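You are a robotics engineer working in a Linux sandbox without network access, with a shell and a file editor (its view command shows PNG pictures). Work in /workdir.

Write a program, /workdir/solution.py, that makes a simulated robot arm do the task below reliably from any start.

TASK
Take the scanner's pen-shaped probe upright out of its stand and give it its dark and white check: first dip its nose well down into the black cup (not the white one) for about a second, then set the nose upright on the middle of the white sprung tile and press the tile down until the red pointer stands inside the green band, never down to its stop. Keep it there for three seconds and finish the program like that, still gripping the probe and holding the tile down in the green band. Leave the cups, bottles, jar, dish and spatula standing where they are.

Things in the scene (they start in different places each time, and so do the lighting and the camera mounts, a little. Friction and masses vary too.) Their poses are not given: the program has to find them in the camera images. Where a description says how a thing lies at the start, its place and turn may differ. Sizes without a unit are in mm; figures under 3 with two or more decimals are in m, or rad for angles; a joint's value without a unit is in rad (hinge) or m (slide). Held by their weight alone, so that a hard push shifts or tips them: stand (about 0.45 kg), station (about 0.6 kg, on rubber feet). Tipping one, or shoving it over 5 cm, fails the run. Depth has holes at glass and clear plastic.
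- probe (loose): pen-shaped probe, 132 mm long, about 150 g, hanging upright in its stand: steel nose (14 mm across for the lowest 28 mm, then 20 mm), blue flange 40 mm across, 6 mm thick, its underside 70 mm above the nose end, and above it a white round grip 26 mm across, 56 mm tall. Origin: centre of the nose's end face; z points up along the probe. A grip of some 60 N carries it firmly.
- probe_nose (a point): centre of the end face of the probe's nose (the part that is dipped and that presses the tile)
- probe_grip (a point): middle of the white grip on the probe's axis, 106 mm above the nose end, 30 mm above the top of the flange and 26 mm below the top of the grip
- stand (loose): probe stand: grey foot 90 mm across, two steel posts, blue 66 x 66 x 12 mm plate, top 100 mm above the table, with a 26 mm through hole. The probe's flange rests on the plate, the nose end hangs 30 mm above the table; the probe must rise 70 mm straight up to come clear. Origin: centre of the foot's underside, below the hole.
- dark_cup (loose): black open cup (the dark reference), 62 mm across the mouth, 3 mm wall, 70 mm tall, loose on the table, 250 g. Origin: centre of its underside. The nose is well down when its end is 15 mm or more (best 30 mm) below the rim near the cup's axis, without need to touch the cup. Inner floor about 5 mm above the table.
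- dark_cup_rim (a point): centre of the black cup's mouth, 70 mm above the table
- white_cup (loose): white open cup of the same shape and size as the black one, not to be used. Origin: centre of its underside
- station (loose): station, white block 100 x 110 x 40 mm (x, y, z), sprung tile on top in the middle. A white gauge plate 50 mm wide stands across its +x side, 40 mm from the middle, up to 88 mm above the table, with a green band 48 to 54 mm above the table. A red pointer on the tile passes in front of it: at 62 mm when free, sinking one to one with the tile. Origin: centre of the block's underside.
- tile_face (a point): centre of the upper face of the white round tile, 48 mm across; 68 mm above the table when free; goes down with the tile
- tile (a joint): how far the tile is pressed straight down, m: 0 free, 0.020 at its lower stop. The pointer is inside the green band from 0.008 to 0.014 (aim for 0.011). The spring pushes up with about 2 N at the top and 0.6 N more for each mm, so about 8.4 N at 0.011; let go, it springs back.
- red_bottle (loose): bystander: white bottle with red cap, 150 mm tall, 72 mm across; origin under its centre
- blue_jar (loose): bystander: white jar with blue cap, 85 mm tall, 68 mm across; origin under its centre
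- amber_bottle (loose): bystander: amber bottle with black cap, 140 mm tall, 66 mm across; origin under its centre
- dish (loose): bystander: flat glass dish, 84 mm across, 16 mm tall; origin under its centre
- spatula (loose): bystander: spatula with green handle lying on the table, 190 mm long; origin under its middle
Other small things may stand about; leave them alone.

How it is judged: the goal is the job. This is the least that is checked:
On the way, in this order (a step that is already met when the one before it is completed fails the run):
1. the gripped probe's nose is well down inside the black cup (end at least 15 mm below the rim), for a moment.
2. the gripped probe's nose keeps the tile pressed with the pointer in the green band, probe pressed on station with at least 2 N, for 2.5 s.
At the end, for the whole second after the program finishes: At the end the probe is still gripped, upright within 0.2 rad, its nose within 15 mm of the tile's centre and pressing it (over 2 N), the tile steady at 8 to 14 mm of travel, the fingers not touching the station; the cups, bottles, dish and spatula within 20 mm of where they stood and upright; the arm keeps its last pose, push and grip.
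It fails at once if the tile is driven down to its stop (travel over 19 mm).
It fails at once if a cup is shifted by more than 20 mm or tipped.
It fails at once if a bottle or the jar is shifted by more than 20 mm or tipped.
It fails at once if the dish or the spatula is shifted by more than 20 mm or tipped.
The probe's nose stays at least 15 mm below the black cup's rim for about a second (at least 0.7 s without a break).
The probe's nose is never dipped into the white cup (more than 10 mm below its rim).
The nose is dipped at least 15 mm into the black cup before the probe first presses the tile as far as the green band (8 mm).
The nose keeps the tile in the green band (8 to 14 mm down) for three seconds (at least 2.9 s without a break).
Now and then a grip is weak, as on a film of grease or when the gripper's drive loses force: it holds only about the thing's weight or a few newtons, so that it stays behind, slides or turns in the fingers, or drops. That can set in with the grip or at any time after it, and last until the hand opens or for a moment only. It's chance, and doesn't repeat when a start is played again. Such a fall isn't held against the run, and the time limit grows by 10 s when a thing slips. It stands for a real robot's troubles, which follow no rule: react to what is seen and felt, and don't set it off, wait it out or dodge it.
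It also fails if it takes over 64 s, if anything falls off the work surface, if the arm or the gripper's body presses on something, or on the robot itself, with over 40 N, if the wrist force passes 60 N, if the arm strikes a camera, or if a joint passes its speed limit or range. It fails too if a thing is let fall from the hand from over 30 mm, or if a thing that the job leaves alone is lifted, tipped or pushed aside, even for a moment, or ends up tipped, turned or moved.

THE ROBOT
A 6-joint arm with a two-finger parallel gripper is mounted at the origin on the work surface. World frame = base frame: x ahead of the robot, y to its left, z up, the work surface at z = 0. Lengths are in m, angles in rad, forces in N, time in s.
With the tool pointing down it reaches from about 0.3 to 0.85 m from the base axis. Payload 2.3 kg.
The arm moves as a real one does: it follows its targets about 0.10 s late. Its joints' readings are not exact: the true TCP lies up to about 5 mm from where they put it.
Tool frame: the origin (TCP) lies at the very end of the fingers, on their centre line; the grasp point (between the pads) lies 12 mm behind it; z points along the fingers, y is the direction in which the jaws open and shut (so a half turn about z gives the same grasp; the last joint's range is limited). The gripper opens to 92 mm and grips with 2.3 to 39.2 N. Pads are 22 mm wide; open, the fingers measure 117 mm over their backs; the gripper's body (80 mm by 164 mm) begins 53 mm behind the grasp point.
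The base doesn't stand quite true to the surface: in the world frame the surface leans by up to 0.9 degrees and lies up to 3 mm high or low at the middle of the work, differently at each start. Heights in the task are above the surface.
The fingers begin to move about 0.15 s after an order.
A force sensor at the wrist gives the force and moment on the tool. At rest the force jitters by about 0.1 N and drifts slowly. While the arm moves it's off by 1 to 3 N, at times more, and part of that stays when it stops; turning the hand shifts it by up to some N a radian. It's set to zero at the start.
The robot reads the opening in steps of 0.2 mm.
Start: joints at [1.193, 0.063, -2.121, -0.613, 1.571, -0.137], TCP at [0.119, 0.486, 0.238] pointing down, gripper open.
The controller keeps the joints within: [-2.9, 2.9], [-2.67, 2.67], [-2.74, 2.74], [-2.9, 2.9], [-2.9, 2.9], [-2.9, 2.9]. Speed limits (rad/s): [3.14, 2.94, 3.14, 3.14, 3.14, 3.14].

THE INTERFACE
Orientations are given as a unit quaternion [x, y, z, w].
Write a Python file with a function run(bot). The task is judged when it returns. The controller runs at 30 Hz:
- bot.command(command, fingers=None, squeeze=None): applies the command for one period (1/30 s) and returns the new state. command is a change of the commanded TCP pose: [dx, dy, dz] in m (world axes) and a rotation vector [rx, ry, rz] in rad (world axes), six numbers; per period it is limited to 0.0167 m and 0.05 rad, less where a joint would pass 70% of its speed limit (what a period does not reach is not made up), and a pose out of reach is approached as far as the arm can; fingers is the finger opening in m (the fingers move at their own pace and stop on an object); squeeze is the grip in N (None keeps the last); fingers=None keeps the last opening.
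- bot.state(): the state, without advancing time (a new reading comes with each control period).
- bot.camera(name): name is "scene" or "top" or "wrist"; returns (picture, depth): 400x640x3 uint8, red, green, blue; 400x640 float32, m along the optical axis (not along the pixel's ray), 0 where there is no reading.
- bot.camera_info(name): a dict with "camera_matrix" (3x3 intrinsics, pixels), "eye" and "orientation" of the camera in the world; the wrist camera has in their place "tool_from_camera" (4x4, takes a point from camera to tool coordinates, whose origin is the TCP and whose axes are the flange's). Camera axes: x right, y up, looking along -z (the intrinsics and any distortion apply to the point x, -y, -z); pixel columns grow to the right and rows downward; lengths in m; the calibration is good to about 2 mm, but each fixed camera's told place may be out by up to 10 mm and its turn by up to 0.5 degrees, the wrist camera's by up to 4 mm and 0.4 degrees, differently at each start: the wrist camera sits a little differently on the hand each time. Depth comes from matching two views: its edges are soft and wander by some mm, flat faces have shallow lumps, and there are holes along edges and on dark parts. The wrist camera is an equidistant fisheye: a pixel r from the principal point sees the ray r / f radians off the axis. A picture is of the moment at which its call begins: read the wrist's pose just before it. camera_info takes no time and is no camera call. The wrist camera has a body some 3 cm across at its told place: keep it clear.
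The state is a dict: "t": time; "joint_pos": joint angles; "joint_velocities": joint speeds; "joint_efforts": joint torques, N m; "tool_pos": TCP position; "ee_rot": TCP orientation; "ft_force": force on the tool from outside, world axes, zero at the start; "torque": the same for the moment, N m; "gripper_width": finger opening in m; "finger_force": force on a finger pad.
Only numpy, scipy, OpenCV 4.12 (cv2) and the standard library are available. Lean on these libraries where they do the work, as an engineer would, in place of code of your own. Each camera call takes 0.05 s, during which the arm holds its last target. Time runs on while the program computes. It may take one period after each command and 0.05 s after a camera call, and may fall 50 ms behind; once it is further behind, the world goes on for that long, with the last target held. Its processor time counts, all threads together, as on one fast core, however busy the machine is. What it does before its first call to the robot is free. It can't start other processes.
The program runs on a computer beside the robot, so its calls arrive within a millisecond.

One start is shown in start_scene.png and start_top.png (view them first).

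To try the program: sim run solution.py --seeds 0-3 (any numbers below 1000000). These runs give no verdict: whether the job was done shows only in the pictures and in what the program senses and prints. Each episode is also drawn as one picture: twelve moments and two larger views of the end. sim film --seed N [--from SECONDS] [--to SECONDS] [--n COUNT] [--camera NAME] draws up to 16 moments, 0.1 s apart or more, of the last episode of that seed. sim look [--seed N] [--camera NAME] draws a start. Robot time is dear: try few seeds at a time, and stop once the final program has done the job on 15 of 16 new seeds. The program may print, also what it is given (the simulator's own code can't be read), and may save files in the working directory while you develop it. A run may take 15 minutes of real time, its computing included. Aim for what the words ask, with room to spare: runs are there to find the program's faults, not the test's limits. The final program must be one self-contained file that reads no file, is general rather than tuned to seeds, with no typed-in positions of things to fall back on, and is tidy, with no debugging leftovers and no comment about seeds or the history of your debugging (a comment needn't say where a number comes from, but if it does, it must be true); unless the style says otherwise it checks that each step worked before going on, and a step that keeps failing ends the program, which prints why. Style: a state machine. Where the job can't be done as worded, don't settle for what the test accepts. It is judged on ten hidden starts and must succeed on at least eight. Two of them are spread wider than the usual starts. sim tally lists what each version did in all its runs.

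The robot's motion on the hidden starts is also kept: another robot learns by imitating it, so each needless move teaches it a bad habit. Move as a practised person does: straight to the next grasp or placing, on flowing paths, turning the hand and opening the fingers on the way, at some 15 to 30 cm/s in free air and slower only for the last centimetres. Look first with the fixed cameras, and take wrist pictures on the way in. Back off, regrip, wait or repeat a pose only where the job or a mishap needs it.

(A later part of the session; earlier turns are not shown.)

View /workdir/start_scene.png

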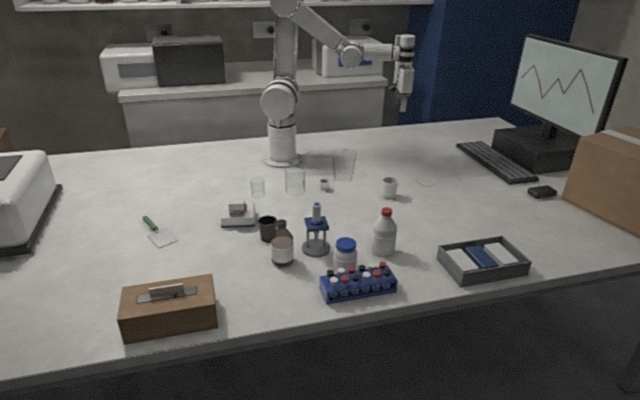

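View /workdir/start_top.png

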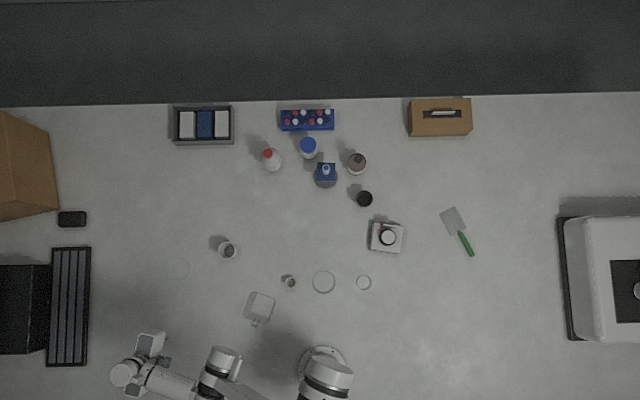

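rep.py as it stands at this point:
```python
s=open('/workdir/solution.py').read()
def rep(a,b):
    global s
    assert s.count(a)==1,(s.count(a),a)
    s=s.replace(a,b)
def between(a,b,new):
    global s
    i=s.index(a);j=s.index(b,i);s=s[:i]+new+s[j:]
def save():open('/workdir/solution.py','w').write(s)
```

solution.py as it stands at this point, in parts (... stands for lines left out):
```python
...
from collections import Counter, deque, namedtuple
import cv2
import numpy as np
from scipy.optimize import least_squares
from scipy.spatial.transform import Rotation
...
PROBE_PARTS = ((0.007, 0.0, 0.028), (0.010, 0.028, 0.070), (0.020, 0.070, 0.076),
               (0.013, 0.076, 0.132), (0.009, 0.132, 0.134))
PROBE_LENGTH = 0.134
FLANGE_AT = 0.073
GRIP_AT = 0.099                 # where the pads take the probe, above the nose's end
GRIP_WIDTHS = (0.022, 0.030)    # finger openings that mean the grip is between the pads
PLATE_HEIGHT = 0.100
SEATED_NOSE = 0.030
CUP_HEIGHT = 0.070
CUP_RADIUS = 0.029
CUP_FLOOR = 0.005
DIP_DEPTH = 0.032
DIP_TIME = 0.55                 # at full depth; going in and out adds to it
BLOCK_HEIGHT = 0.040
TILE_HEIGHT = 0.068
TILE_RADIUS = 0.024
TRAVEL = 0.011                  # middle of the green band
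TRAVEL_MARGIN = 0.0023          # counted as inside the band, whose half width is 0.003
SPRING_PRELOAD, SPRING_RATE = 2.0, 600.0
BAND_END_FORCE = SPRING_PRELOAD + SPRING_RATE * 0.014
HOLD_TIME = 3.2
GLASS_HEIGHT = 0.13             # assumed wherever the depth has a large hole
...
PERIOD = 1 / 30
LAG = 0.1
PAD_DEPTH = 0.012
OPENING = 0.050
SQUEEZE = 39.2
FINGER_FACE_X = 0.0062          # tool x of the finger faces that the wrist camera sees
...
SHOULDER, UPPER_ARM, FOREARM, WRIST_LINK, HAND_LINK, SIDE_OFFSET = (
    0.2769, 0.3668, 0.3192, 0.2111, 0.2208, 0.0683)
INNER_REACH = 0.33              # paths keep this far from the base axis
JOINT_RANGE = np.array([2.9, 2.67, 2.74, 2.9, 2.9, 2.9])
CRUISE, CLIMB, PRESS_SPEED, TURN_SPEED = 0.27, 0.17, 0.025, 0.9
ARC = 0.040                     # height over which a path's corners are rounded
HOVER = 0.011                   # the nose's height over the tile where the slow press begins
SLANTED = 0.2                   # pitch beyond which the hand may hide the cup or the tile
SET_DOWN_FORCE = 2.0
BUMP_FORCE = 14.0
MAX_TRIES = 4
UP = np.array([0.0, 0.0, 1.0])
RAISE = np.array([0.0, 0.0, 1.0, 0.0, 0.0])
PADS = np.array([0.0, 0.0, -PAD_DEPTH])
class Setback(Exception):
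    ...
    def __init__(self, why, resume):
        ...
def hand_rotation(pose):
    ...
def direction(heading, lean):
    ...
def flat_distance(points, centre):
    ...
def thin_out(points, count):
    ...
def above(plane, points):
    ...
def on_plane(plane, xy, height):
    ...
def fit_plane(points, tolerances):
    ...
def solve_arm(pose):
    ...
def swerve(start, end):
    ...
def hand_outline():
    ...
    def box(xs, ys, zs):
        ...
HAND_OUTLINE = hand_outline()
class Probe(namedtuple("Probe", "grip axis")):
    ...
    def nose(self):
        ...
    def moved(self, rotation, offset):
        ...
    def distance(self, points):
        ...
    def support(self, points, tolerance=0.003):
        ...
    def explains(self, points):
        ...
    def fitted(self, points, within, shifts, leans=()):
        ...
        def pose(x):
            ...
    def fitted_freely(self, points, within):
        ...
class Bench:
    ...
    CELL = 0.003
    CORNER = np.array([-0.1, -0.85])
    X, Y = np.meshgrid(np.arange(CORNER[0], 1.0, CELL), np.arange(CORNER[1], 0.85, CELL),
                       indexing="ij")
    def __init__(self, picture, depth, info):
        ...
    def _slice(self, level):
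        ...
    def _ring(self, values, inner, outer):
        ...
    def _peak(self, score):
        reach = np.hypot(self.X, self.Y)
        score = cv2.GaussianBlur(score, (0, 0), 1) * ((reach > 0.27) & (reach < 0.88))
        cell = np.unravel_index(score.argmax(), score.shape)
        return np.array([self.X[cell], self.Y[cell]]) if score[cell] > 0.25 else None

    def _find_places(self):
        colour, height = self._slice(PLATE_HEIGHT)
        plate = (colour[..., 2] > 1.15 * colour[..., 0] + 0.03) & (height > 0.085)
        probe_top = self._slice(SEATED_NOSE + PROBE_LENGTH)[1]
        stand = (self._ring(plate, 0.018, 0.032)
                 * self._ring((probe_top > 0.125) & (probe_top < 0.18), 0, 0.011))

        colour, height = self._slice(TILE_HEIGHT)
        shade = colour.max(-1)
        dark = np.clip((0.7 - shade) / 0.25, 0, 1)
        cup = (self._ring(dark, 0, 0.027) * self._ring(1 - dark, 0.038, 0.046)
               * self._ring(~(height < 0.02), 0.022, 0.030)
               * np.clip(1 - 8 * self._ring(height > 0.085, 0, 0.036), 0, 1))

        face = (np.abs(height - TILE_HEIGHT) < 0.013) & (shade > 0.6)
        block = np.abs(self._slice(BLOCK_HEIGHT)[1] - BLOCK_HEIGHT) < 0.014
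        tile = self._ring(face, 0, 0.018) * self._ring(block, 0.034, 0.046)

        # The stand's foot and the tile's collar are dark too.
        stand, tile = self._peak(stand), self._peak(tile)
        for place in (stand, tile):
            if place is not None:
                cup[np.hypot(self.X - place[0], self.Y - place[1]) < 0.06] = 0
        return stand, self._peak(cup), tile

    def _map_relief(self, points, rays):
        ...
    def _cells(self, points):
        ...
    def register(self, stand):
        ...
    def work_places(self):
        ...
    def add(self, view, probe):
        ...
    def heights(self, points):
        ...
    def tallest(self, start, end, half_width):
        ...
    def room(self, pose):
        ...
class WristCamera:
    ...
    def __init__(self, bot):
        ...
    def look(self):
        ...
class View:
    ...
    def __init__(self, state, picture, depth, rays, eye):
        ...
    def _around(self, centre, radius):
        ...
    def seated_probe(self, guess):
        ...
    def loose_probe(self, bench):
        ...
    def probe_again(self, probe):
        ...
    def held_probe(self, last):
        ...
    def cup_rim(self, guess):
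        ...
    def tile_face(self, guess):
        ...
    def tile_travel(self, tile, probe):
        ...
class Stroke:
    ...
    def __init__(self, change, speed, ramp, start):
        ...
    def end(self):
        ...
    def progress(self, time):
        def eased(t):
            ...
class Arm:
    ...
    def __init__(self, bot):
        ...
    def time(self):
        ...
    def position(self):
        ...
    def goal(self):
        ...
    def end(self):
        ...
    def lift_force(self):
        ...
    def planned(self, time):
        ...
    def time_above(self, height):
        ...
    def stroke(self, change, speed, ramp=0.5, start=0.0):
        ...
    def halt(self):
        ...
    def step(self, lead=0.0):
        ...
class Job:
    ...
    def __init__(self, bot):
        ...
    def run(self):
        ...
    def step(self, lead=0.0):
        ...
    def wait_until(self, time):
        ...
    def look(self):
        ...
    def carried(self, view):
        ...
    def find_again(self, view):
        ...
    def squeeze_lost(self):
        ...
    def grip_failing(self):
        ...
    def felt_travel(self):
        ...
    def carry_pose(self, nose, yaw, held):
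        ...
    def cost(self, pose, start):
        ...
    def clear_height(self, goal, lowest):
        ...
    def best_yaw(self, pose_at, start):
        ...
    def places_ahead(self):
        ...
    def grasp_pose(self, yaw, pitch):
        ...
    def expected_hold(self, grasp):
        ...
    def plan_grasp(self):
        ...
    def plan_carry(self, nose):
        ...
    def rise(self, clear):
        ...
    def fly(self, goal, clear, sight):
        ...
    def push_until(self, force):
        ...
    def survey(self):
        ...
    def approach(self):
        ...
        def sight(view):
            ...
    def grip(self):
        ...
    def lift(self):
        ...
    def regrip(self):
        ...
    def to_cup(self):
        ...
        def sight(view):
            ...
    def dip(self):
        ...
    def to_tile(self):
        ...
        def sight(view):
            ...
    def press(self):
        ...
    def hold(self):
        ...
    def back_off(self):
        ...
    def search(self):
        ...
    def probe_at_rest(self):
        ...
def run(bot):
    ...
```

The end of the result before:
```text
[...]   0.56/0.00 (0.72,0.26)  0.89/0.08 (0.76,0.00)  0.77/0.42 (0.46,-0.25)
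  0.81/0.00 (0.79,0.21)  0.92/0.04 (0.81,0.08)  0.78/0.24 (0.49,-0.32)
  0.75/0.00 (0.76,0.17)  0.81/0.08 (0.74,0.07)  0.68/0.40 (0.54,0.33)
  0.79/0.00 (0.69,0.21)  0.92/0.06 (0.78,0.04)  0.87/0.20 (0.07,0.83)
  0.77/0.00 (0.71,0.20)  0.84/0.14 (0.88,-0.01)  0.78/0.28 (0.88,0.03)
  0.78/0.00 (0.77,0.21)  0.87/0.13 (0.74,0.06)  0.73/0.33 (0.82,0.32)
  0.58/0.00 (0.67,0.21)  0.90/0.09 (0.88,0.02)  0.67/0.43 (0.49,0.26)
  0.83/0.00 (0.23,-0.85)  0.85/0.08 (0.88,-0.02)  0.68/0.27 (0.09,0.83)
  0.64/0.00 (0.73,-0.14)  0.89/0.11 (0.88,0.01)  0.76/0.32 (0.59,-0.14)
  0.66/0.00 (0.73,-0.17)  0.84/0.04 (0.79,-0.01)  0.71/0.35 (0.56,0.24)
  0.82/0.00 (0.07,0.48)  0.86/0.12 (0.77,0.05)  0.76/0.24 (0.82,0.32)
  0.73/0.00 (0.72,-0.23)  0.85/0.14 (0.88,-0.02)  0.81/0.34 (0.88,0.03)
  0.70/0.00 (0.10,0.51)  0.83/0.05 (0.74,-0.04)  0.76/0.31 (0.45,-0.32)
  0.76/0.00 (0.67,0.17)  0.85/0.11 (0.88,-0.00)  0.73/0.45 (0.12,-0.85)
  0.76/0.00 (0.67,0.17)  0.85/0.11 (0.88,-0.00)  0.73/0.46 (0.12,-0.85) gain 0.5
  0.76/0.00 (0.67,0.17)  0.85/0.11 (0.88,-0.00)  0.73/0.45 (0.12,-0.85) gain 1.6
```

```bash
cd /workdir; python - <<'E'
from rep import *
rep("        cup = (self._ring(dark, 0, 0.027) * self._ring(1 - dark, 0.038, 0.046)\n","        cup = (self._ring(dark, 0, 0.027)**2 * self._ring(1 - dark, 0.038, 0.046)\n")
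rep("(reach < 0.88)","(reach < 0.86)")
save()
import pickle,glob,numpy as np,cv2,solution as S
op=S.Bench._peak
def pk(self,score):
    xy=op(self,score);r=np.hypot(self.X,self.Y);s=cv2.GaussianBlur(score,(0,0),1)*((r>.27)&(r<.86));m=s.max();s[np.hypot(self.X-xy[0],self.Y-xy[1])<.06]=0;i=np.unravel_index(s.argmax(),s.shape)
    global r_;r_='%.2f/%.2f (%.2f,%.2f)'%(m,s.max(),self.X[i],self.Y[i]);return xy
S.Bench._peak=pk
for f in sorted(glob.glob('d/cap*')+glob.glob('d/r_*')):
    o=pickle.load(open(f,'rb'));a=(*o['top'][0],o['top'][1]) if 'top' in o else (*o['pics'][1][3:],o['tinf'])
    S.Bench(*a);print(r_)
E
grep -n -E "^class |^def |    def " solution.py | awk '{print $2,$3}' | sort | uniq -d; sed -n '1,/^class Job/p' solution.py
```

```text
0.74/0.31 (0.12,-0.85)
0.75/0.20 (0.06,0.85)
0.76/0.21 (0.46,-0.25)
0.75/0.08 (0.15,-0.85)
0.66/0.19 (0.54,0.33)
0.86/0.15 (0.07,0.83)
0.75/0.23 (0.08,0.83)
0.72/0.20 (0.19,0.81)
0.64/0.24 (0.49,0.26)
0.66/0.17 (0.09,0.83)
0.73/0.18 (0.25,0.82)
0.69/0.23 (0.10,0.83)
0.70/0.17 (0.16,0.81)
0.80/0.16 (0.23,0.82)
0.74/0.15 (0.08,0.83)
0.71/0.43 (0.12,-0.85)
def __init__(self,
def end(self):
def look(self):
def sight(view):
def step(self,
"""Dark and white check of the scanner's probe, as a state machine.

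    survey -> approach -> grip -> lift -> to_cup -> dip -> to_tile -> press -> hold

If the grip proves weak while the probe is in the stand or the cup, it is set down there and
gripped again (regrip). A probe that leaves the hand is looked for (search) and picked up where
it lies; after a knock the hand gets clear first (back_off).

The top camera finds things roughly; wrist pictures taken on the way in place them exactly, show
how the probe sits in the fingers and how far the tile is down. A hand pose is the vector
(x, y, z, yaw, pitch): the jaws always open horizontally, and pitch 0 points straight down.
"""
from collections import Counter, deque, namedtuple

import cv2
import numpy as np
from scipy.optimize import least_squares
from scipy.spatial.transform import Rotation

# Things (m, N). The probe is a stack of cylinders: (radius, from, to) above the nose's end.
PROBE_PARTS = ((0.007, 0.0, 0.028), (0.010, 0.028, 0.070), (0.020, 0.070, 0.076),
               (0.013, 0.076, 0.132), (0.009, 0.132, 0.134))
PROBE_LENGTH = 0.134
FLANGE_AT = 0.073
GRIP_AT = 0.099                 # where the pads take the probe, above the nose's end
GRIP_WIDTHS = (0.022, 0.030)    # finger openings that mean the grip is between the pads
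PLATE_HEIGHT = 0.100
SEATED_NOSE = 0.030
CUP_HEIGHT = 0.070
CUP_RADIUS = 0.029
CUP_FLOOR = 0.005
DIP_DEPTH = 0.032
DIP_TIME = 0.55                 # at full depth; going in and out adds to it
BLOCK_HEIGHT = 0.040
TILE_HEIGHT = 0.068
TILE_RADIUS = 0.024
TRAVEL = 0.011                  # middle of the green band
TRAVEL_MARGIN = 0.0023          # counted as inside the band, whose half width is 0.003
SPRING_PRELOAD, SPRING_RATE = 2.0, 600.0
BAND_END_FORCE = SPRING_PRELOAD + SPRING_RATE * 0.014
HOLD_TIME = 3.2
GLASS_HEIGHT = 0.13             # assumed wherever the depth has a large hole

# Robot (m, rad, N, s).
PERIOD = 1 / 30
LAG = 0.1
PAD_DEPTH = 0.012
OPENING = 0.050
SQUEEZE = 39.2
FINGER_FACE_X = 0.0062          # tool x of the finger faces that the wrist camera sees
# The shoulder's height, the links from there to the TCP, and the hand's offset to the left.
SHOULDER, UPPER_ARM, FOREARM, WRIST_LINK, HAND_LINK, SIDE_OFFSET = (
    0.2769, 0.3668, 0.3192, 0.2111, 0.2208, 0.0683)
INNER_REACH = 0.33              # paths keep this far from the base axis
JOINT_RANGE = np.array([2.9, 2.67, 2.74, 2.9, 2.9, 2.9])
CRUISE, CLIMB, PRESS_SPEED, TURN_SPEED = 0.27, 0.17, 0.025, 0.9
ARC = 0.040                     # height over which a path's corners are rounded
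HOVER = 0.011                   # the nose's height over the tile where the slow press begins
SLANTED = 0.2                   # pitch beyond which the hand may hide the cup or the tile
SET_DOWN_FORCE = 2.0
BUMP_FORCE = 14.0
MAX_TRIES = 4

UP = np.array([0.0, 0.0, 1.0])
RAISE = np.array([0.0, 0.0, 1.0, 0.0, 0.0])
PADS = np.array([0.0, 0.0, -PAD_DEPTH])


class Setback(Exception):
    """A step did not work; the job goes on from the state `resume`."""

    def __init__(self, why, resume):
        super().__init__(why)
        self.resume = resume


# ---------------------------------------------------------------------------------- geometry

def hand_rotation(pose):
    return Rotation.from_euler("xyz", [np.pi, pose[4], pose[3]]).as_matrix()


def direction(heading, lean):
    """Unit vector that leans from the vertical towards a heading."""
    return np.array([np.sin(lean) * np.cos(heading), np.sin(lean) * np.sin(heading), np.cos(lean)])


def flat_distance(points, centre):
    return np.hypot(points[..., 0] - centre[0], points[..., 1] - centre[1])


def thin_out(points, count):
    return points[np.linspace(0, len(points) - 1, min(count, len(points))).astype(int)]


def above(plane, points):
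    return points[..., 2] - (plane[0] * points[..., 0] + plane[1] * points[..., 1] + plane[2])


def on_plane(plane, xy, height):
    return np.array([xy[0], xy[1], plane[0] * xy[0] + plane[1] * xy[1] + plane[2] + height])


def fit_plane(points, tolerances):
    """Near-level plane z = a x + b y + c through most of the points."""
    plane = np.array([0.0, 0.0, np.median(points[:, 2])])
    for tolerance in tolerances:
        close = points[np.abs(above(plane, points)) < tolerance]
        rows = np.c_[close[:, :2], np.ones(len(close))]
        plane = np.linalg.lstsq(rows, close[:, 2], rcond=None)[0]
    return plane


def solve_arm(pose):
    """Joint angles for a hand pose, with the wrist link's two ends; None if out of reach."""
    tool_x, _, tool_z = hand_rotation(pose).T
    wrist = pose[:3] - HAND_LINK * tool_z
    radius = np.hypot(wrist[0], wrist[1])
    if radius < 2 * SIDE_OFFSET:
        return None
    base = np.arctan2(wrist[1], wrist[0]) - np.arcsin(SIDE_OFFSET / radius)
    ahead, left = direction(base, np.pi / 2), direction(base + np.pi / 2, np.pi / 2)
    tilt = np.arctan2(tool_z @ ahead, -tool_z[2])
    link = np.cos(tilt) * ahead + np.sin(tilt) * UP
    knuckle = wrist - WRIST_LINK * link
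    out, high = knuckle @ ahead, knuckle[2] - SHOULDER
    cos_elbow = (out**2 + high**2 - UPPER_ARM**2 - FOREARM**2) / (2 * UPPER_ARM * FOREARM)
    if abs(cos_elbow) > 0.97:
        return None
    elbow = np.arccos(cos_elbow)
    shoulder = np.arctan2(out, high) - np.arctan2(FOREARM * np.sin(elbow),
                                                  UPPER_ARM + FOREARM * cos_elbow)
    roll = np.arctan2(tool_x @ np.cross(tool_z, link), tool_x @ link)
    roll = np.unwrap([base - pose[3], roll])[1]
    joints = np.array([base, shoulder, -elbow, np.pi / 2 - tilt - shoulder - elbow,
                       np.pi / 2 + np.arcsin(tool_z @ left), roll])
    if np.any(np.abs(joints) > JOINT_RANGE - 0.01) or np.sin(joints[4]) < 0.45:
        return None
    return joints, wrist, knuckle


def swerve(start, end):
    """How far to bow a straight path outwards so that it does not pass close to the base."""
    points = np.linspace(start[:2], end[:2], 21)
    radii = flat_distance(points, (0, 0))
    nearest = radii.argmin()
    shortfall = max(min(INNER_REACH, radii[0], radii[-1]) - radii[nearest], 0.0)
    return np.r_[points[nearest] * shortfall / radii[nearest], 0, 0, 0]


def hand_outline():
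    """Points on the open fingers, the body, its bulge, the wrist and the camera (tool frame)."""
    def box(xs, ys, zs):
        return np.stack(np.meshgrid(xs, ys, zs), -1).reshape(-1, 3)
    sides = np.array([-1, 1])
    return np.vstack([
        box(0.010 * sides, np.outer(sides, OPENING / 2 + np.array([0, 0.012])), [0.0, -0.02]),
        box(0.014 * sides, np.outer(sides, OPENING / 2 + np.array([0, 0.024])), [-0.045]),
        box([-0.036, 0.0, 0.03], np.linspace(-0.086, 0.086, 9), np.linspace(-0.065, -0.18, 6)),
        box([-0.06], np.linspace(-0.04, 0.04, 5), np.linspace(-0.065, -0.125, 4)),
        box(0.035 * sides, [-0.035, 0.0, 0.035], np.linspace(-0.2, -0.29, 4)),
        box([0.06, 0.094], [-0.04, -0.02, 0.0], [-0.13, -0.17])])


HAND_OUTLINE = hand_outline()


class Probe(namedtuple("Probe", "grip axis")):
    """The probe's pose: the point where it is to be gripped, and its axis from nose to top."""

    @property
    def nose(self):
        return self.grip - GRIP_AT * self.axis

    def moved(self, rotation, offset):
        return Probe(rotation @ self.grip + offset, rotation @ self.axis)

    def distance(self, points):
        """Signed distance of points from the probe's surface."""
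        offsets = points - self.nose
        along = offsets @ self.axis
        radial = np.sqrt(np.maximum((offsets**2).sum(-1) - along**2, 0.0))
        nearest = np.inf
        for radius, low, high in PROBE_PARTS:
            side, end = radial - radius, np.maximum(low - along, along - high)
            outside = np.hypot(np.maximum(side, 0), np.maximum(end, 0))
            nearest = np.minimum(nearest, outside + np.minimum(np.maximum(side, end), 0))
        return nearest

    def support(self, points, tolerance=0.003):
        """How many of the points lie on the surface, the closer ones counting more."""
        return np.maximum(1 - (self.distance(points) / tolerance)**2, 0).sum(-1)

    def explains(self, points):
        """Whether the points close to the probe lie on its surface."""
        close = points[self.distance(points) < 0.008]
        return len(close) >= 60 and self.support(close) > 0.65 * len(close)

    def fitted(self, points, within, shifts, leans=()):
        """The nearby pose that best fits the points close to it, moving along the given vectors."""
        shifts, leans = np.reshape(shifts, (-1, 3)), np.reshape(leans, (-1, 3))
        points = points[self.distance(points) < within]
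        if len(points) < 20:
            return self

        def pose(x):
            axis = self.axis + x[len(shifts):] @ leans / 50
            return Probe(self.grip + x[:len(shifts)] @ shifts / 1000, axis / np.linalg.norm(axis))

        fit = least_squares(lambda x: 1000 * pose(x).distance(points),
                            np.zeros(len(shifts) + len(leans)),
                            loss="cauchy", f_scale=1.5, ftol=3e-4, max_nfev=20)
        return pose(fit.x)

    def fitted_freely(self, points, within):
        return self.fitted(points, within, np.eye(3), np.linalg.svd(self.axis[None])[2][1:])


# -------------------------------------------------------------------------------- top camera

class Bench:
    """What the top camera shows: the table, the three work places and the heights of things."""

    CELL = 0.003
    CORNER = np.array([-0.1, -0.85])
    X, Y = np.meshgrid(np.arange(CORNER[0], 1.0, CELL), np.arange(CORNER[1], 0.85, CELL),
                       indexing="ij")

    def __init__(self, picture, depth, info):
        self.matrix, self.eye = info["camera_matrix"], info["eye"]
        self.rotation = Rotation.from_quat(info["orientation"]).as_matrix()
        rows, columns = np.indices(depth.shape)
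        rays = np.dstack([(columns - self.matrix[0, 2]) / self.matrix[0, 0],
                          (self.matrix[1, 2] - rows) / self.matrix[1, 1],
                          -np.ones(depth.shape)]) @ self.rotation.T
        points = self.eye + rays * depth[..., None]
        reach = flat_distance(points, (0, 0))
        table = (np.abs(points[..., 2]) < 0.04) & (points[..., 0] > 0.1) & (reach < 0.85)
        self.plane = fit_plane(points[table], (0.03, 0.012, 0.012))
        self.height = np.where(depth > 0, above(self.plane, points), np.nan).astype(np.float32)
        self.colour = (picture / np.median(picture[table], axis=0)).astype(np.float32)
        self.shift = np.zeros(2)
        self.stand, self.cup, self.tile = self._find_places()
        self.relief = self._map_relief(points, rays)

    def _slice(self, level):
        """Colour and height of what is seen at each map cell, taken `level` above the table."""
        z = self.plane[0] * self.X + self.plane[1] * self.Y + self.plane[2] + level
        seen = (np.dstack([self.X, self.Y, z]) - self.eye) @ self.rotation
        u = np.float32(self.matrix[0, 2] - self.matrix[0, 0] * seen[..., 0] / seen[..., 2])
        v = np.float32(self.matrix[1, 2] + self.matrix[1, 1] * seen[..., 1] / seen[..., 2])
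        return (cv2.remap(self.colour, u, v, cv2.INTER_LINEAR),
                cv2.remap(self.height, u, v, cv2.INTER_NEAREST))

    def _ring(self, values, inner, outer):
        """Mean of the values in a ring around each cell."""
        n = int(outer / self.CELL) + 1
        radius = np.hypot(*np.mgrid[-n:n + 1, -n:n + 1]) * self.CELL
        kernel = np.float32((radius >= inner) & (radius <= outer))
        return cv2.filter2D(np.float32(values), -1, kernel / kernel.sum())

    def _peak(self, score):
        reach = np.hypot(self.X, self.Y)
        score = cv2.GaussianBlur(score, (0, 0), 1) * ((reach > 0.27) & (reach < 0.86))
        cell = np.unravel_index(score.argmax(), score.shape)
        return np.array([self.X[cell], self.Y[cell]]) if score[cell] > 0.25 else None

    def _find_places(self):
        colour, height = self._slice(PLATE_HEIGHT)
        plate = (colour[..., 2] > 1.15 * colour[..., 0] + 0.03) & (height > 0.085)
        probe_top = self._slice(SEATED_NOSE + PROBE_LENGTH)[1]
        stand = (self._ring(plate, 0.018, 0.032)
                 * self._ring((probe_top > 0.125) & (probe_top < 0.18), 0, 0.011))

        colour, height = self._slice(TILE_HEIGHT)
        shade = colour.max(-1)
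        dark = np.clip((0.7 - shade) / 0.25, 0, 1)
        cup = (self._ring(dark, 0, 0.027)**2 * self._ring(1 - dark, 0.038, 0.046)
               * self._ring(~(height < 0.02), 0.022, 0.030)
               * np.clip(1 - 8 * self._ring(height > 0.085, 0, 0.036), 0, 1))

        face = (np.abs(height - TILE_HEIGHT) < 0.013) & (shade > 0.6)
        block = np.abs(self._slice(BLOCK_HEIGHT)[1] - BLOCK_HEIGHT) < 0.014
        tile = self._ring(face, 0, 0.018) * self._ring(block, 0.034, 0.046)

        # The stand's foot and the tile's collar are dark too.
        stand, tile = self._peak(stand), self._peak(tile)
        for place in (stand, tile):
            if place is not None:
                cup[np.hypot(self.X - place[0], self.Y - place[1]) < 0.06] = 0
        return stand, self._peak(cup), tile

    def _map_relief(self, points, rays):
        """Height of the tallest thing in each cell, leaving out the arm and the probe."""
        holes = np.isnan(self.height)
        height = cv2.medianBlur(np.nan_to_num(self.height), 3)
        arm = cv2.dilate(np.uint8(height > 0.2), np.ones((9, 9))) > 0
        solid = ~holes & ~arm & (height > 0.014)
        beside = cv2.dilate(np.uint8(solid), np.ones((5, 5))) > 0
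        _, labels, stats, _ = cv2.connectedComponentsWithStats(np.uint8(holes & ~arm & ~beside))
        glass_rays = rays[(labels > 0) & (stats[labels, cv2.CC_STAT_AREA] >= 15)]
        glass_at = self.eye + glass_rays * (GLASS_HEIGHT / 2 - self.eye[2]) / glass_rays[:, 2:]

        relief = np.zeros(self.X.shape, np.float32)
        np.maximum.at(relief, self._cells(points[solid]), height[solid])
        np.maximum.at(relief, self._cells(glass_at), GLASS_HEIGHT)
        relief = cv2.dilate(relief, cv2.getStructuringElement(cv2.MORPH_ELLIPSE, (7, 7)))
        grid = np.dstack([self.X, self.Y])
        if self.cup is not None:
            relief[flat_distance(grid, self.cup) < CUP_RADIUS + 0.01] = CUP_HEIGHT
        if self.stand is not None:
            relief[flat_distance(grid, self.stand) < 0.055] = PLATE_HEIGHT
        return relief

    def _cells(self, points):
        cells = np.rint((points[..., :2] - self.shift - self.CORNER) / self.CELL).astype(int)
< truncated lines 338-359 >
...distance(points - back * rays) > 0.008
                        for back in np.arange(0, 0.1, 0.01)], axis=0)
        np.maximum.at(self.relief, self._cells(points[apart]), height[apart])

    def heights(self, points):
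        return self.relief[self._cells(points)]

    def tallest(self, start, end, half_width):
        """Height of the tallest thing near a straight path."""
        corridor = np.zeros(self.X.shape, np.uint8)
        ends = [tuple(int(i) for i in self._cells(point)[::-1]) for point in (start, end)]
        half_width += np.linalg.norm(swerve(start, end))
        cv2.line(corridor, *ends, 1, int(2 * half_width / self.CELL))
        return float(self.relief[corridor > 0].max())

    def room(self, pose):
        """Least height of the hand and the wrist link over what is below; None if out of reach."""
        solution = solve_arm(pose)
        if solution is None:
            return None
        link = np.linspace(solution[1], solution[2], 8)
        around = 0.05 * np.array([[1, 0, -1], [-1, 0, -1], [0, 1, -1], [0, -1, -1], [0, 0, -1]])
        points = np.vstack([HAND_OUTLINE @ hand_rotation(pose).T + pose[:3],
                            (link[:, None] + around).reshape(-1, 3)])
        return float((above(self.plane, points) - self.heights(points)).min())


# ------------------------------------------------------------------------------ wrist camera

class WristCamera:
    """The fisheye on the hand; its place there is corrected from where it sees the open fingers."""

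    def __init__(self, bot):
        self.bot = bot
        info = bot.camera_info("wrist")
        matrix, mount = info["camera_matrix"], info["tool_from_camera"]
        rows, columns = np.indices((400, 640))
        x, y = (columns - matrix[0, 2]) / matrix[0, 0], (matrix[1, 2] - rows) / matrix[1, 1]
        angle = np.maximum(np.hypot(x, y), 1e-9)
        scale = np.tan(angle) / angle
        self.rays = np.float32(np.dstack([x * scale, y * scale, -np.ones(x.shape)])
                               @ mount[:3, :3].T)
        self.eye = np.float32(mount[:3, 3])

        x, y, z = cv2.split(self.look().in_tool)
        tips = (np.abs(z + 0.01) < 0.02) & (np.abs(x) < 0.025)
        fingers = [tips & (np.abs(y - side) < 0.025) for side in (-0.05, 0.05)]
        if all(finger.sum() > 100 for finger in fingers):
            middle = np.mean([(np.median(x[f]), np.median(y[f])) for f in fingers], axis=0)
            self.eye[:2] -= middle - (FINGER_FACE_X, 0)

    def look(self):
        state = self.bot.state()
        picture, depth = self.bot.camera("wrist")
        return View(state, picture, depth, self.rays, self.eye)


class View:
    """One wrist picture as points in the tool and the world frame."""

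    def __init__(self, state, picture, depth, rays, eye):
        self.picture, self.in_tool = picture, rays * depth[..., None] + eye
        self.rotation = Rotation.from_quat(state["ee_rot"]).as_matrix()
        self.position = state["tool_pos"]
        self.eye = self.rotation @ eye + self.position
        self.points = cv2.transform(self.in_tool, np.c_[self.rotation, self.position])
        _, y, z = cv2.split(self.in_tool)
        hand = (z < -0.062) | ((z < 0.006) & (np.abs(y) > state["gripper_width"] / 2 - 0.004))
        self.valid = (depth > 0) & ~hand
        step = cv2.morphologyEx(depth, cv2.MORPH_GRADIENT, np.ones((3, 3)))
        self.solid = self.valid & (step < 0.04 * depth)      # away from the smeared edges
        sample = self.points[::8, ::8][self.solid[::8, ::8]]
        table = sample[(np.abs(sample[:, 2]) < 0.03) & (flat_distance(sample, self.position) < 0.4)]
        self.plane = fit_plane(table, (0.012, 0.004, 0.003)) if len(table) > 50 else np.zeros(3)
        self.height = above(np.float32(self.plane), self.points)
        self.grey = cv2.cvtColor(picture, cv2.COLOR_RGB2GRAY)

    def _around(self, centre, radius):
        return self.valid & (flat_distance(self.points, np.float32(centre)) < radius)

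    def seated_probe(self, guess):
        """The probe hanging in its stand near `guess`."""
        near = self._around(guess, 0.05) & self.solid
        top = near & (np.abs(self.height - SEATED_NOSE - PROBE_LENGTH) < 0.006)
        if top.sum() < 100:
            return None
        probe = Probe(np.median(self.points[top], axis=0) - (PROBE_LENGTH - GRIP_AT) * UP, UP)
        points = thin_out(self.points[near & (self.height > PLATE_HEIGHT + 0.004)], 400)
        probe = probe.fitted(points, 0.008, np.eye(3))
        return probe if probe.explains(points) else None

    def loose_probe(self, bench):
        """The probe, wherever it is, among the points that stand out from the surveyed bench."""
        new = self._around(self.position, 0.4) & self.solid
        new &= (self.height > 0.005) & (self.height < 0.18)
        new[new] = self.height[new] > bench.heights(self.points[new]) + 0.006
        blue = new & (self.picture[..., 2] > 1.3 * self.picture[..., 0] + 4)
        _, labels = cv2.connectedComponents(cv2.dilate(np.uint8(blue), np.ones((5, 5))))
        axes = [direction(heading, lean) for lean in (0.0, 0.45, 0.95, 1.35, 1.7)
                for heading in np.linspace(0, 2 * np.pi, 1 + int(18 * lean), endpoint=False)]
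        candidates, standing = self.points[new], self.points[self.solid & (self.height > 0.005)]
        for label, size in Counter(labels[blue]).most_common(4):
            if size < 15:
                break
            # A blue patch is either the flange or the cap on top.
            patch = self.points[blue & (labels == label)].mean(0)
            points = thin_out(candidates[np.linalg.norm(candidates - patch, axis=1) < 0.085], 400)
            guesses = [Probe(patch + (GRIP_AT - at) * axis - 0.012 * np.hypot(*axis[:2]) * UP, axis)
                       for axis in axes for at in (FLANGE_AT, PROBE_LENGTH)]
            guesses.sort(key=lambda guess: -guess.support(points[::3], 0.01))
            fits = [guess.fitted_freely(points, 0.015) for guess in guesses[:5]]
            probe = max(fits, key=lambda fit: fit.support(points))
            reverse = Probe(probe.grip - 2 * (GRIP_AT - FLANGE_AT) * probe.axis, -probe.axis)
            probe = max(probe, reverse.fitted_freely(points, 0.015),
                        key=lambda fit: fit.support(points))
            on_it = points[np.abs(probe.distance(points)) < 0.002]
            if (len(on_it) > 80 and np.ptp(np.percentile(on_it @ probe.axis, [3, 97])) > 0.04
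                    and abs(probe.distance(patch)) < 0.01 and probe.axis[2] > -0.3
                    and probe.explains(standing)):
                return probe
        return None

    def probe_again(self, probe):
        """A closer fit of a loose probe that has been seen before."""
        points = self.points[self._around(probe.grip, 0.11) & self.solid & (self.height > 0.005)]
        points = thin_out(points, 4000)
        points = thin_out(points[probe.distance(points) < 0.012], 300)
        probe = probe.fitted_freely(points, 0.008)
        return probe if probe.explains(points) else None

    def held_probe(self, last):
        """The probe between the fingers, in the tool frame, allowing for a slide or a turn."""
        x, y, z = cv2.split(self.in_tool)
        between = self.solid & (np.abs(y) < 0.009) & (np.abs(x) < 0.08) & (z < 0.06)
        points = thin_out(self.in_tool[between], 300)
        if len(points) < 80:
            return None
        slides = np.arange(-0.04, 0.05, 0.003)
        best_score, best = -1.0, last
        for angle in (0.0, -0.1, 0.1, -0.2, 0.2, -0.35, 0.35, -0.5, 0.5):
            turn = Rotation.from_euler("y", angle).as_matrix()
            turned = last.moved(turn, PADS - turn @ PADS)
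            scores = turned.support(points[::3] + slides[:, None, None] * turned.axis, 0.004)
            if scores.max() > best_score:
                best_score = scores.max()
                best = Probe(turned.grip - slides[scores.argmax()] * turned.axis, turned.axis)
        for within in (0.005, 0.002):
            best = best.fitted(points, within, np.eye(3)[::2], np.cross(best.axis, [0, 1, 0]))
        return best if best.explains(points) else None

    def cup_rim(self, guess):
        """Centre of the black cup's mouth."""
        taller = cv2.dilate(np.uint8(self.valid & (self.height > 0.085)), np.ones((9, 9))) > 0
        dark = self.grey < 0.65 * np.median(self.grey[np.abs(self.height) < 0.004])
        rim = self._around(guess, 0.052) & dark & ~taller & (self.height > CUP_HEIGHT - 0.02)
        points = thin_out(self.points[rim], 300)
        if len(points) < 40:
            return None
        fit = least_squares(lambda centre: flat_distance(points, centre) - CUP_RADIUS, guess[:2],
                            loss="soft_l1", f_scale=0.002, x_scale=0.01, gtol=None)
        on_rim = points[np.abs(fit.fun) < 0.004]
        if len(on_rim) < 0.7 * len(points) or np.ptp(on_rim[:, :2], axis=0).min() < 0.02:
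            return None
        return on_plane(self.plane, fit.x, CUP_HEIGHT)

    def tile_face(self, guess):
        """Centre of the free tile's face."""
        level = self._around(guess, 0.045) & (np.abs(self.height - TILE_HEIGHT) < 0.003)
        if level.sum() < 200:
            return None
        white = level & (self.grey > 0.6 * np.percentile(self.grey[level], 75))
        white = cv2.morphologyEx(np.uint8(white), cv2.MORPH_CLOSE, np.ones((3, 3)))
        white = cv2.morphologyEx(white, cv2.MORPH_OPEN, np.ones((5, 5)))
        count, labels, stats, _ = cv2.connectedComponentsWithStats(white)
        if count < 2:
            return None
        face = self.points[level & (labels == 1 + stats[1:, cv2.CC_STAT_AREA].argmax())]
        centre, radius = cv2.minEnclosingCircle(1000 * face[:, :2])
        centre = np.array(centre) / 1000
        whole = flat_distance(face.mean(0), centre) < 0.009
        if abs(radius / 1000 - TILE_RADIUS) > 0.003 or not whole:
            return None
        return np.array([*centre, np.median(face[:, 2])])

    def tile_travel(self, tile, probe):
        """How far the tile is down, from the step between its face and the top of the block."""
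        near = self._around(tile, 0.048) & self.solid & (self.height < TILE_HEIGHT + 0.004)
        points, height = self.points[near], self.height[near]
        radius = flat_distance(points, tile)
        block = height[(radius > 0.031) & (np.abs(height - BLOCK_HEIGHT) < 0.004)]
        face = height[(radius < TILE_RADIUS - 0.003) & (flat_distance(points, probe.nose) > 0.011)
                      & (height > BLOCK_HEIGHT + 0.005)]
        if len(block) < 100 or len(face) < 60 or np.ptp(np.percentile(face, [25, 75])) > 0.002:
            return None
        return TILE_HEIGHT - BLOCK_HEIGHT - float(np.median(face) - np.median(block))


# ------------------------------------------------------------------------------------ motion

class Stroke:
    """A change of pose at a steady speed, eased in and out. Overlapping strokes add up."""

    def __init__(self, change, speed, ramp, start):
        self.change, self.ramp, self.start = change, ramp, start
        self.length = max(np.linalg.norm(change[:3]) / speed,
                          np.linalg.norm(change[3:]) / TURN_SPEED, 0.01)

    @property
    def end(self):
        return self.start + self.length + self.ramp

    def progress(self, time):
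        def eased(t):
            x = np.clip(t / self.ramp, 0, 1)
            return self.ramp * (x**3 - x**4 / 2) + np.maximum(t - self.ramp, 0)
        return (eased(time - self.start) - eased(time - self.start - self.length)) / self.length


class Arm:
    """Plays strokes on the robot, one control period at a time."""

    def __init__(self, bot):
        self.bot, self.state = bot, bot.state()
        self.opening = None
        self.forces = deque(maxlen=6)
        self.sent_position = self.state["tool_pos"].copy()
        self.sent_rotation = Rotation.from_quat(self.state["ee_rot"])
        yaw = self.sent_rotation.as_euler("xyz")[2]
        self.origin, self.strokes = np.array([*self.sent_position, yaw, 0.0]), []

    @property
    def time(self):
        return self.bot.state()["t"]

    @property
    def position(self):
        return self.state["tool_pos"]

    @property
    def goal(self):
        return self.origin + sum(stroke.change for stroke in self.strokes)

    @property
    def end(self):
        return max((stroke.end for stroke in self.strokes), default=0.0)

    def lift_force(self):
        """The upward force on the hand over the last few periods."""
        return np.mean(self.forces, axis=0)[2]

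    def planned(self, time):
        return self.origin + sum(np.multiply.outer(stroke.progress(time), stroke.change)
                                 for stroke in self.strokes)

    def time_above(self, height):
        """When the planned motion first has the TCP above a height."""
        times = np.arange(self.time, max(self.end, self.time) + PERIOD, PERIOD)
        heights = np.broadcast_to(self.planned(times)[..., 2], times.shape)
        return times[np.argmax(heights >= height)]

    def stroke(self, change, speed, ramp=0.5, start=0.0):
        self.strokes.append(Stroke(change, speed, ramp, max(start, self.time)))
        return self.strokes[-1]

    def halt(self):
        """Drop what is planned and brake. At rest, take note of motion the arm did not make."""
        here = self.planned(self.time)
        velocity = (self.planned(self.time + PERIOD) - here) / PERIOD
        at_rest = self.time > self.end + LAG
        self.origin, self.strokes = here, []
        if not at_rest:
            brake = self.stroke(0.1 * velocity, np.inf, ramp=0.1)
            brake.length, brake.start = 0.1, brake.start - 0.1      # already at full speed
            self.origin = here - brake.change / 2
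        elif np.linalg.norm(self.position - self.sent_position) > 0.008:
            self.sent_position = self.position.copy()
            self.sent_rotation = Rotation.from_quat(self.state["ee_rot"])
            self.origin[:3] = self.position

    def step(self, lead=0.0):
        while self.strokes and self.strokes[0].end < self.time - 0.5:
            self.origin = self.origin + self.strokes.pop(0).change
        pose = self.planned(self.time + PERIOD + lead)
        move = pose[:3] - self.sent_position
        move *= min(1.0, 0.016 / max(np.linalg.norm(move), 1e-9))
        turn = (Rotation.from_matrix(hand_rotation(pose)) * self.sent_rotation.inv()).as_rotvec()
        turn *= min(1.0, 0.048 / max(np.linalg.norm(turn), 1e-9))
        self.state = self.bot.command(np.r_[move, turn], fingers=self.opening, squeeze=SQUEEZE)
        self.sent_position += move
        self.sent_rotation = Rotation.from_rotvec(turn) * self.sent_rotation
        self.forces.append(self.state["ft_force"])


# --------------------------------------------------------------------------------------- job

class Job:
```

```bash
cd /workdir; python - <<'E'
from rep import *
rep('''        reach = np.hypot(self.X, self.Y)
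        score = cv2.GaussianBlur(score, (0, 0), 1) * ((reach > 0.27) & (reach < 0.86))
''','''        """The best-scoring place within reach in front of the robot, if any is good enough."""
        reach = np.hypot(self.X, self.Y)
        in_front = (reach > 0.27) & (reach < 0.86) & (self.X > 0.4 * np.abs(self.Y))
        score = cv2.GaussianBlur(score, (0, 0), 1) * in_front
''')
save()
E
rm -f d/r_*; sim run solution.py --seeds 100-107 2>&1 | grep -v -E "printed"; sim run solution.py --seeds 108-115 2>&1 | grep -v -E "printed|drawn"
```

```text
seed 100: ran (16.07 s, 0.16 s of it while the program computed)
  peaks (forces smoothed over 0.04 s; joint_speed as a share of its limit): {'wrist_N': 6.95, 'joint_speed': 0.26}
    Done after 14.8 s: probe dipped, tile held 10.9 mm down with 7.6 N.
seed 101: ran (17.27 s, 0.17 s of it while the program computed)
  peaks (forces smoothed over 0.04 s; joint_speed as a share of its limit): {'wrist_N': 7.03, 'joint_speed': 0.26}
    Done after 16.0 s: probe dipped, tile held 11.2 mm down with 7.8 N.
seed 102: ran (14.79 s, 0.16 s of it while the program computed)
  peaks (forces smoothed over 0.04 s; joint_speed as a share of its limit): {'wrist_N': 7.12, 'joint_speed': 0.24}
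    Done after 13.5 s: probe dipped, tile held 10.7 mm down with 7.7 N.
seed 103: ran (15.12 s, 0.16 s of it while the program computed)
  peaks (forces smoothed over 0.04 s; joint_speed as a share of its limit): {'wrist_N': 6.4, 'joint_speed': 0.23}
    Done after 13.8 s: probe dipped, tile held 9.7 mm down with 8.2 N.
seed 104: ran (16.71 s, 0.16 s of it while the program computed)
  peaks (forces smoothed over 0.04 s; joint_speed as a share of its limit): {'wrist_N': 6.89, 'joint_speed': 0.25}
    Done after 15.4 s: probe dipped, tile held 10.5 mm down with 8.3 N.
seed 105: ran (18.55 s, 0.17 s of it while the program computed)
  peaks (forces smoothed over 0.04 s; joint_speed as a share of its limit): {'wrist_N': 6.81, 'joint_speed': 0.26}
    Done after 17.2 s: probe dipped, tile held 10.7 mm down with 8.2 N.
seed 106: ran (16.78 s, 0.17 s of it while the program computed)
  peaks (forces smoothed over 0.04 s; joint_speed as a share of its limit): {'wrist_N': 6.19, 'joint_speed': 0.24}
    Done after 15.5 s: probe dipped, tile held 10.4 mm down with 7.8 N.
seed 107: ran (18.58 s, 0.17 s of it while the program computed)
  peaks (forces smoothed over 0.04 s; joint_speed as a share of its limit): {'wrist_N': 7.35, 'joint_speed': 0.26}
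    Done after 17.3 s: probe dipped, tile held 11.2 mm down with 8.6 N.
seed 100 drawn, picture: /workdir/pics/film_61_100.png
seed 101 drawn, picture: /workdir/pics/film_61_101.png
seed 102 drawn, picture: /workdir/pics/film_61_102.png
seed 103 drawn, picture: /workdir/pics/film_61_103.png
seed 104 drawn, picture: /workdir/pics/film_61_104.png
seed 105 drawn, picture: /workdir/pics/film_61_105.png
seed 106 drawn, picture: /workdir/pics/film_61_106.png
seed 107 drawn, picture: /workdir/pics/film_61_107.png
8 run
seed 108: ran (15.32 s, 0.17 s of it while the program computed)
  peaks (forces smoothed over 0.04 s; joint_speed as a share of its limit): {'wrist_N': 6.84, 'joint_speed': 0.22}
    Done after 14.0 s: probe dipped, tile held 10.1 mm down with 7.9 N.
seed 109: ran (16.2 s, 0.2 s of it while the program computed)
  peaks (forces smoothed over 0.04 s; joint_speed as a share of its limit): {'wrist_N': 6.6, 'joint_speed': 0.26}
    Done after 14.9 s: probe dipped, tile held 9.9 mm down with 7.8 N.
seed 110: ran (15.8 s, 0.25 s of it while the program computed)
  peaks (forces smoothed over 0.04 s; joint_speed as a share of its limit): {'wrist_N': 6.29, 'joint_speed': 0.25}
    Done after 14.5 s: probe dipped, tile held 10.6 mm down with 7.9 N.
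seed 111: ran (16.18 s, 0.23 s of it while the program computed)
  peaks (forces smoothed over 0.04 s; joint_speed as a share of its limit): {'wrist_N': 6.79, 'joint_speed': 0.23}
    Done after 14.9 s: probe dipped, tile held 10.6 mm down with 8.1 N.
seed 112: ran (15.45 s, 0.2 s of it while the program computed)
  peaks (forces smoothed over 0.04 s; joint_speed as a share of its limit): {'wrist_N': 6.27, 'joint_speed': 0.23}
    Done after 14.2 s: probe dipped, tile held 10.8 mm down with 8.2 N.
seed 113: ran (16.02 s, 0.12 s of it while the program computed)
  peaks (forces smoothed over 0.04 s; joint_speed as a share of its limit): {'wrist_N': 6.56, 'joint_speed': 0.28}
    Done after 14.7 s: probe dipped, tile held 9.8 mm down with 7.2 N.
seed 114: ran (15.73 s, 0.12 s of it while the program computed)
  peaks (forces smoothed over 0.04 s; joint_speed as a share of its limit): {'wrist_N': 7.16, 'joint_speed': 0.25}
    Done after 14.4 s: probe dipped, tile held 10.7 mm down with 7.6 N.
seed 115: ran (16.72 s, 0.2 s of it while the program computed)
  peaks (forces smoothed over 0.04 s; joint_speed as a share of its limit): {'wrist_N': 6.94, 'joint_speed': 0.25}
    4.1 s, lift: the grip is weak
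    Done after 15.4 s: probe dipped, tile held 10.7 mm down with 8.5 N.
8 run
```

```bash
cd /workdir; python - <<'E'
import cv2,numpy as np,glob
L=[]
for k in range(100,116):
    im=cv2.imread(glob.glob(f'pics/film_*_{k}.png')[0])[675:]
    x=np.hstack([im[150:340,230:420],im[110:300,740:1060]]);cv2.putText(x,str(k),(3,15),0,.5,(0,255,255));L.append(x)
cv2.imwrite('t.png',np.vstack([np.hstack(L[i:i+4]) for i in range(0,16,4)]))
E
sim film --seed 115 --from 3.4 --to 10 --n 12 --camera wrist; sim tally | tail -n 8
```

View /workdir/t.png

```text
picture: /workdir/pics/part_5_115.png
version 1, cap.py: 8 runs, on seeds 0-7; peak wrist force 0 N, highest fall 0 mm, largest shift of a thing to be left alone 0 mm
version 2, ex.py: 2 runs, on seeds 1-2; peak wrist force 10 N, highest fall 0 mm, largest shift of a thing to be left alone 1 mm
version 3, h.py: 4 runs, on seeds 0-3; peak wrist force 7 N, highest fall 0 mm, largest shift of a thing to be left alone 0 mm
version 4, h.py: 4 runs, on seeds 4-7; peak wrist force 7 N, highest fall 98 mm, largest shift of a thing to be left alone 11 mm
version 5, h.py: 5 runs, on seeds 0-3,8; peak wrist force 43 N, highest fall 139 mm, largest shift of a thing to be left alone 3 mm
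version 6, h.py: 21 runs, on seeds 0,2-3,10-27; peak wrist force 9 N, highest fall 142 mm, largest shift of a thing to be left alone 87 mm
version 7, h.py: 9 runs, on seeds 26,30-37; peak wrist force 8 N, highest fall 123 mm, largest shift of a thing to be left alone 0 mm
version 8, solution.py as it stands: 16 runs, on seeds 100-115; peak wrist force 7 N, highest fall 0 mm, largest shift of a thing to be left alone 0 mm
```

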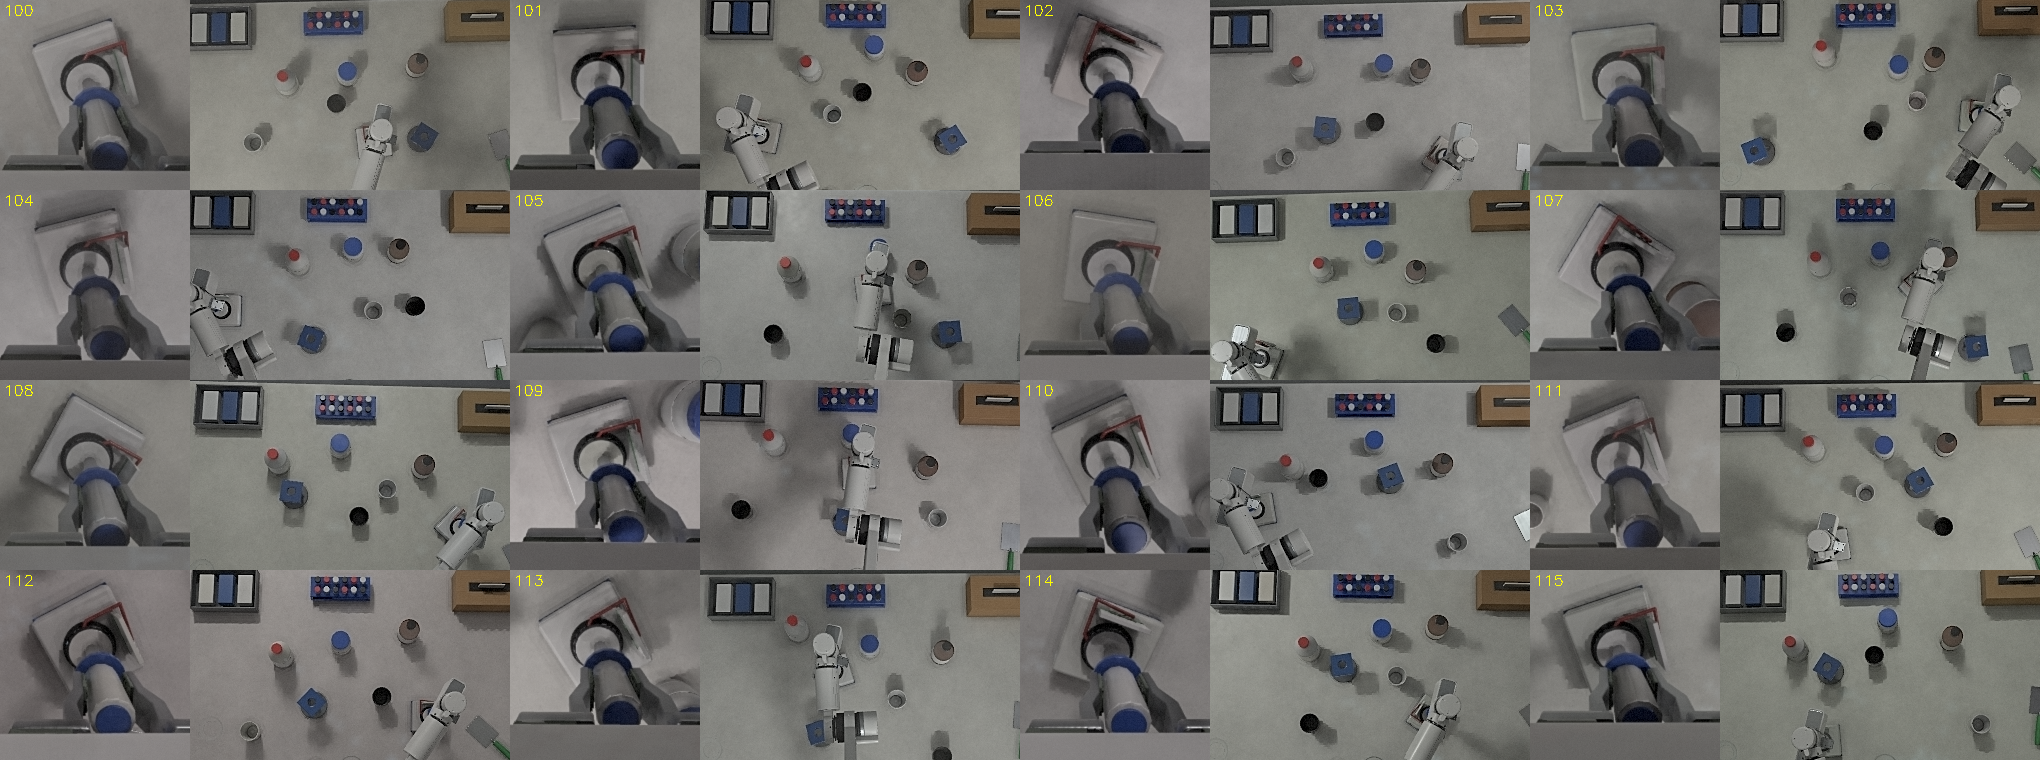

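View /workdir/pics/part_5_115.png

```bash
cd /workdir; rm -rf d __pycache__ cap.py ex.py v*.py kin.py off.py p1.py pl.py rp.py hs.py rep.py t.png s.png w*.png h.py cfg.json; ls; grep -n -i -E "seed|open\(|debug" solution.py
```

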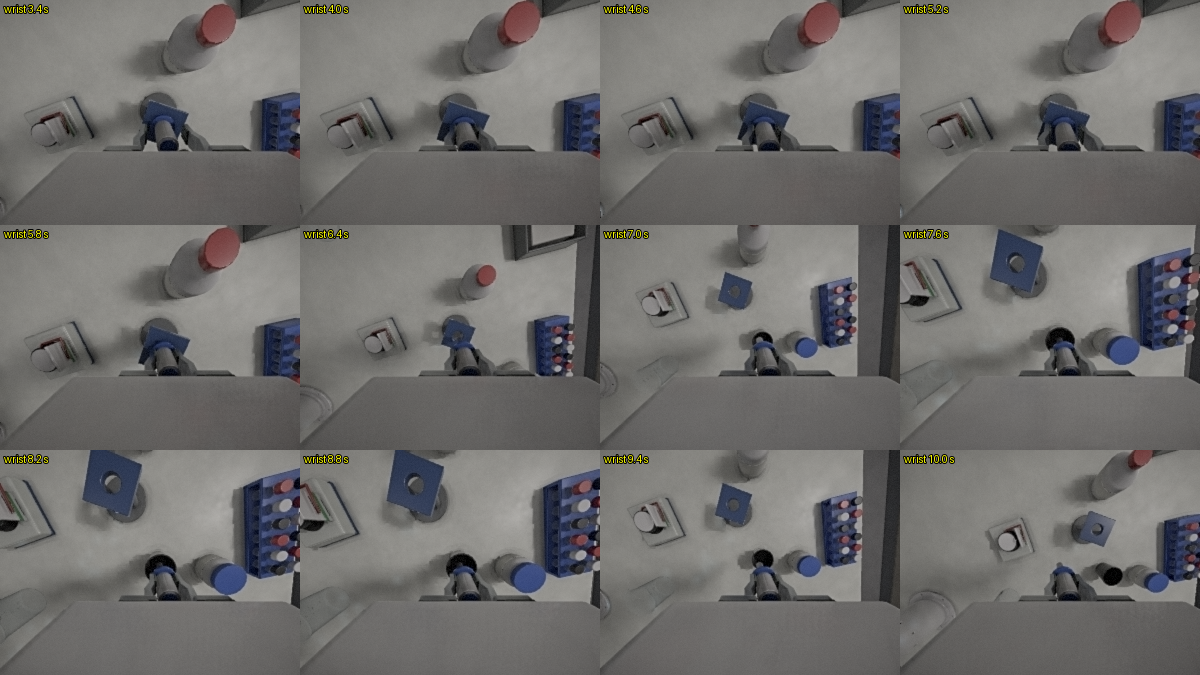

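```text
pics
solution.py
start_scene.png
start_top.png
```

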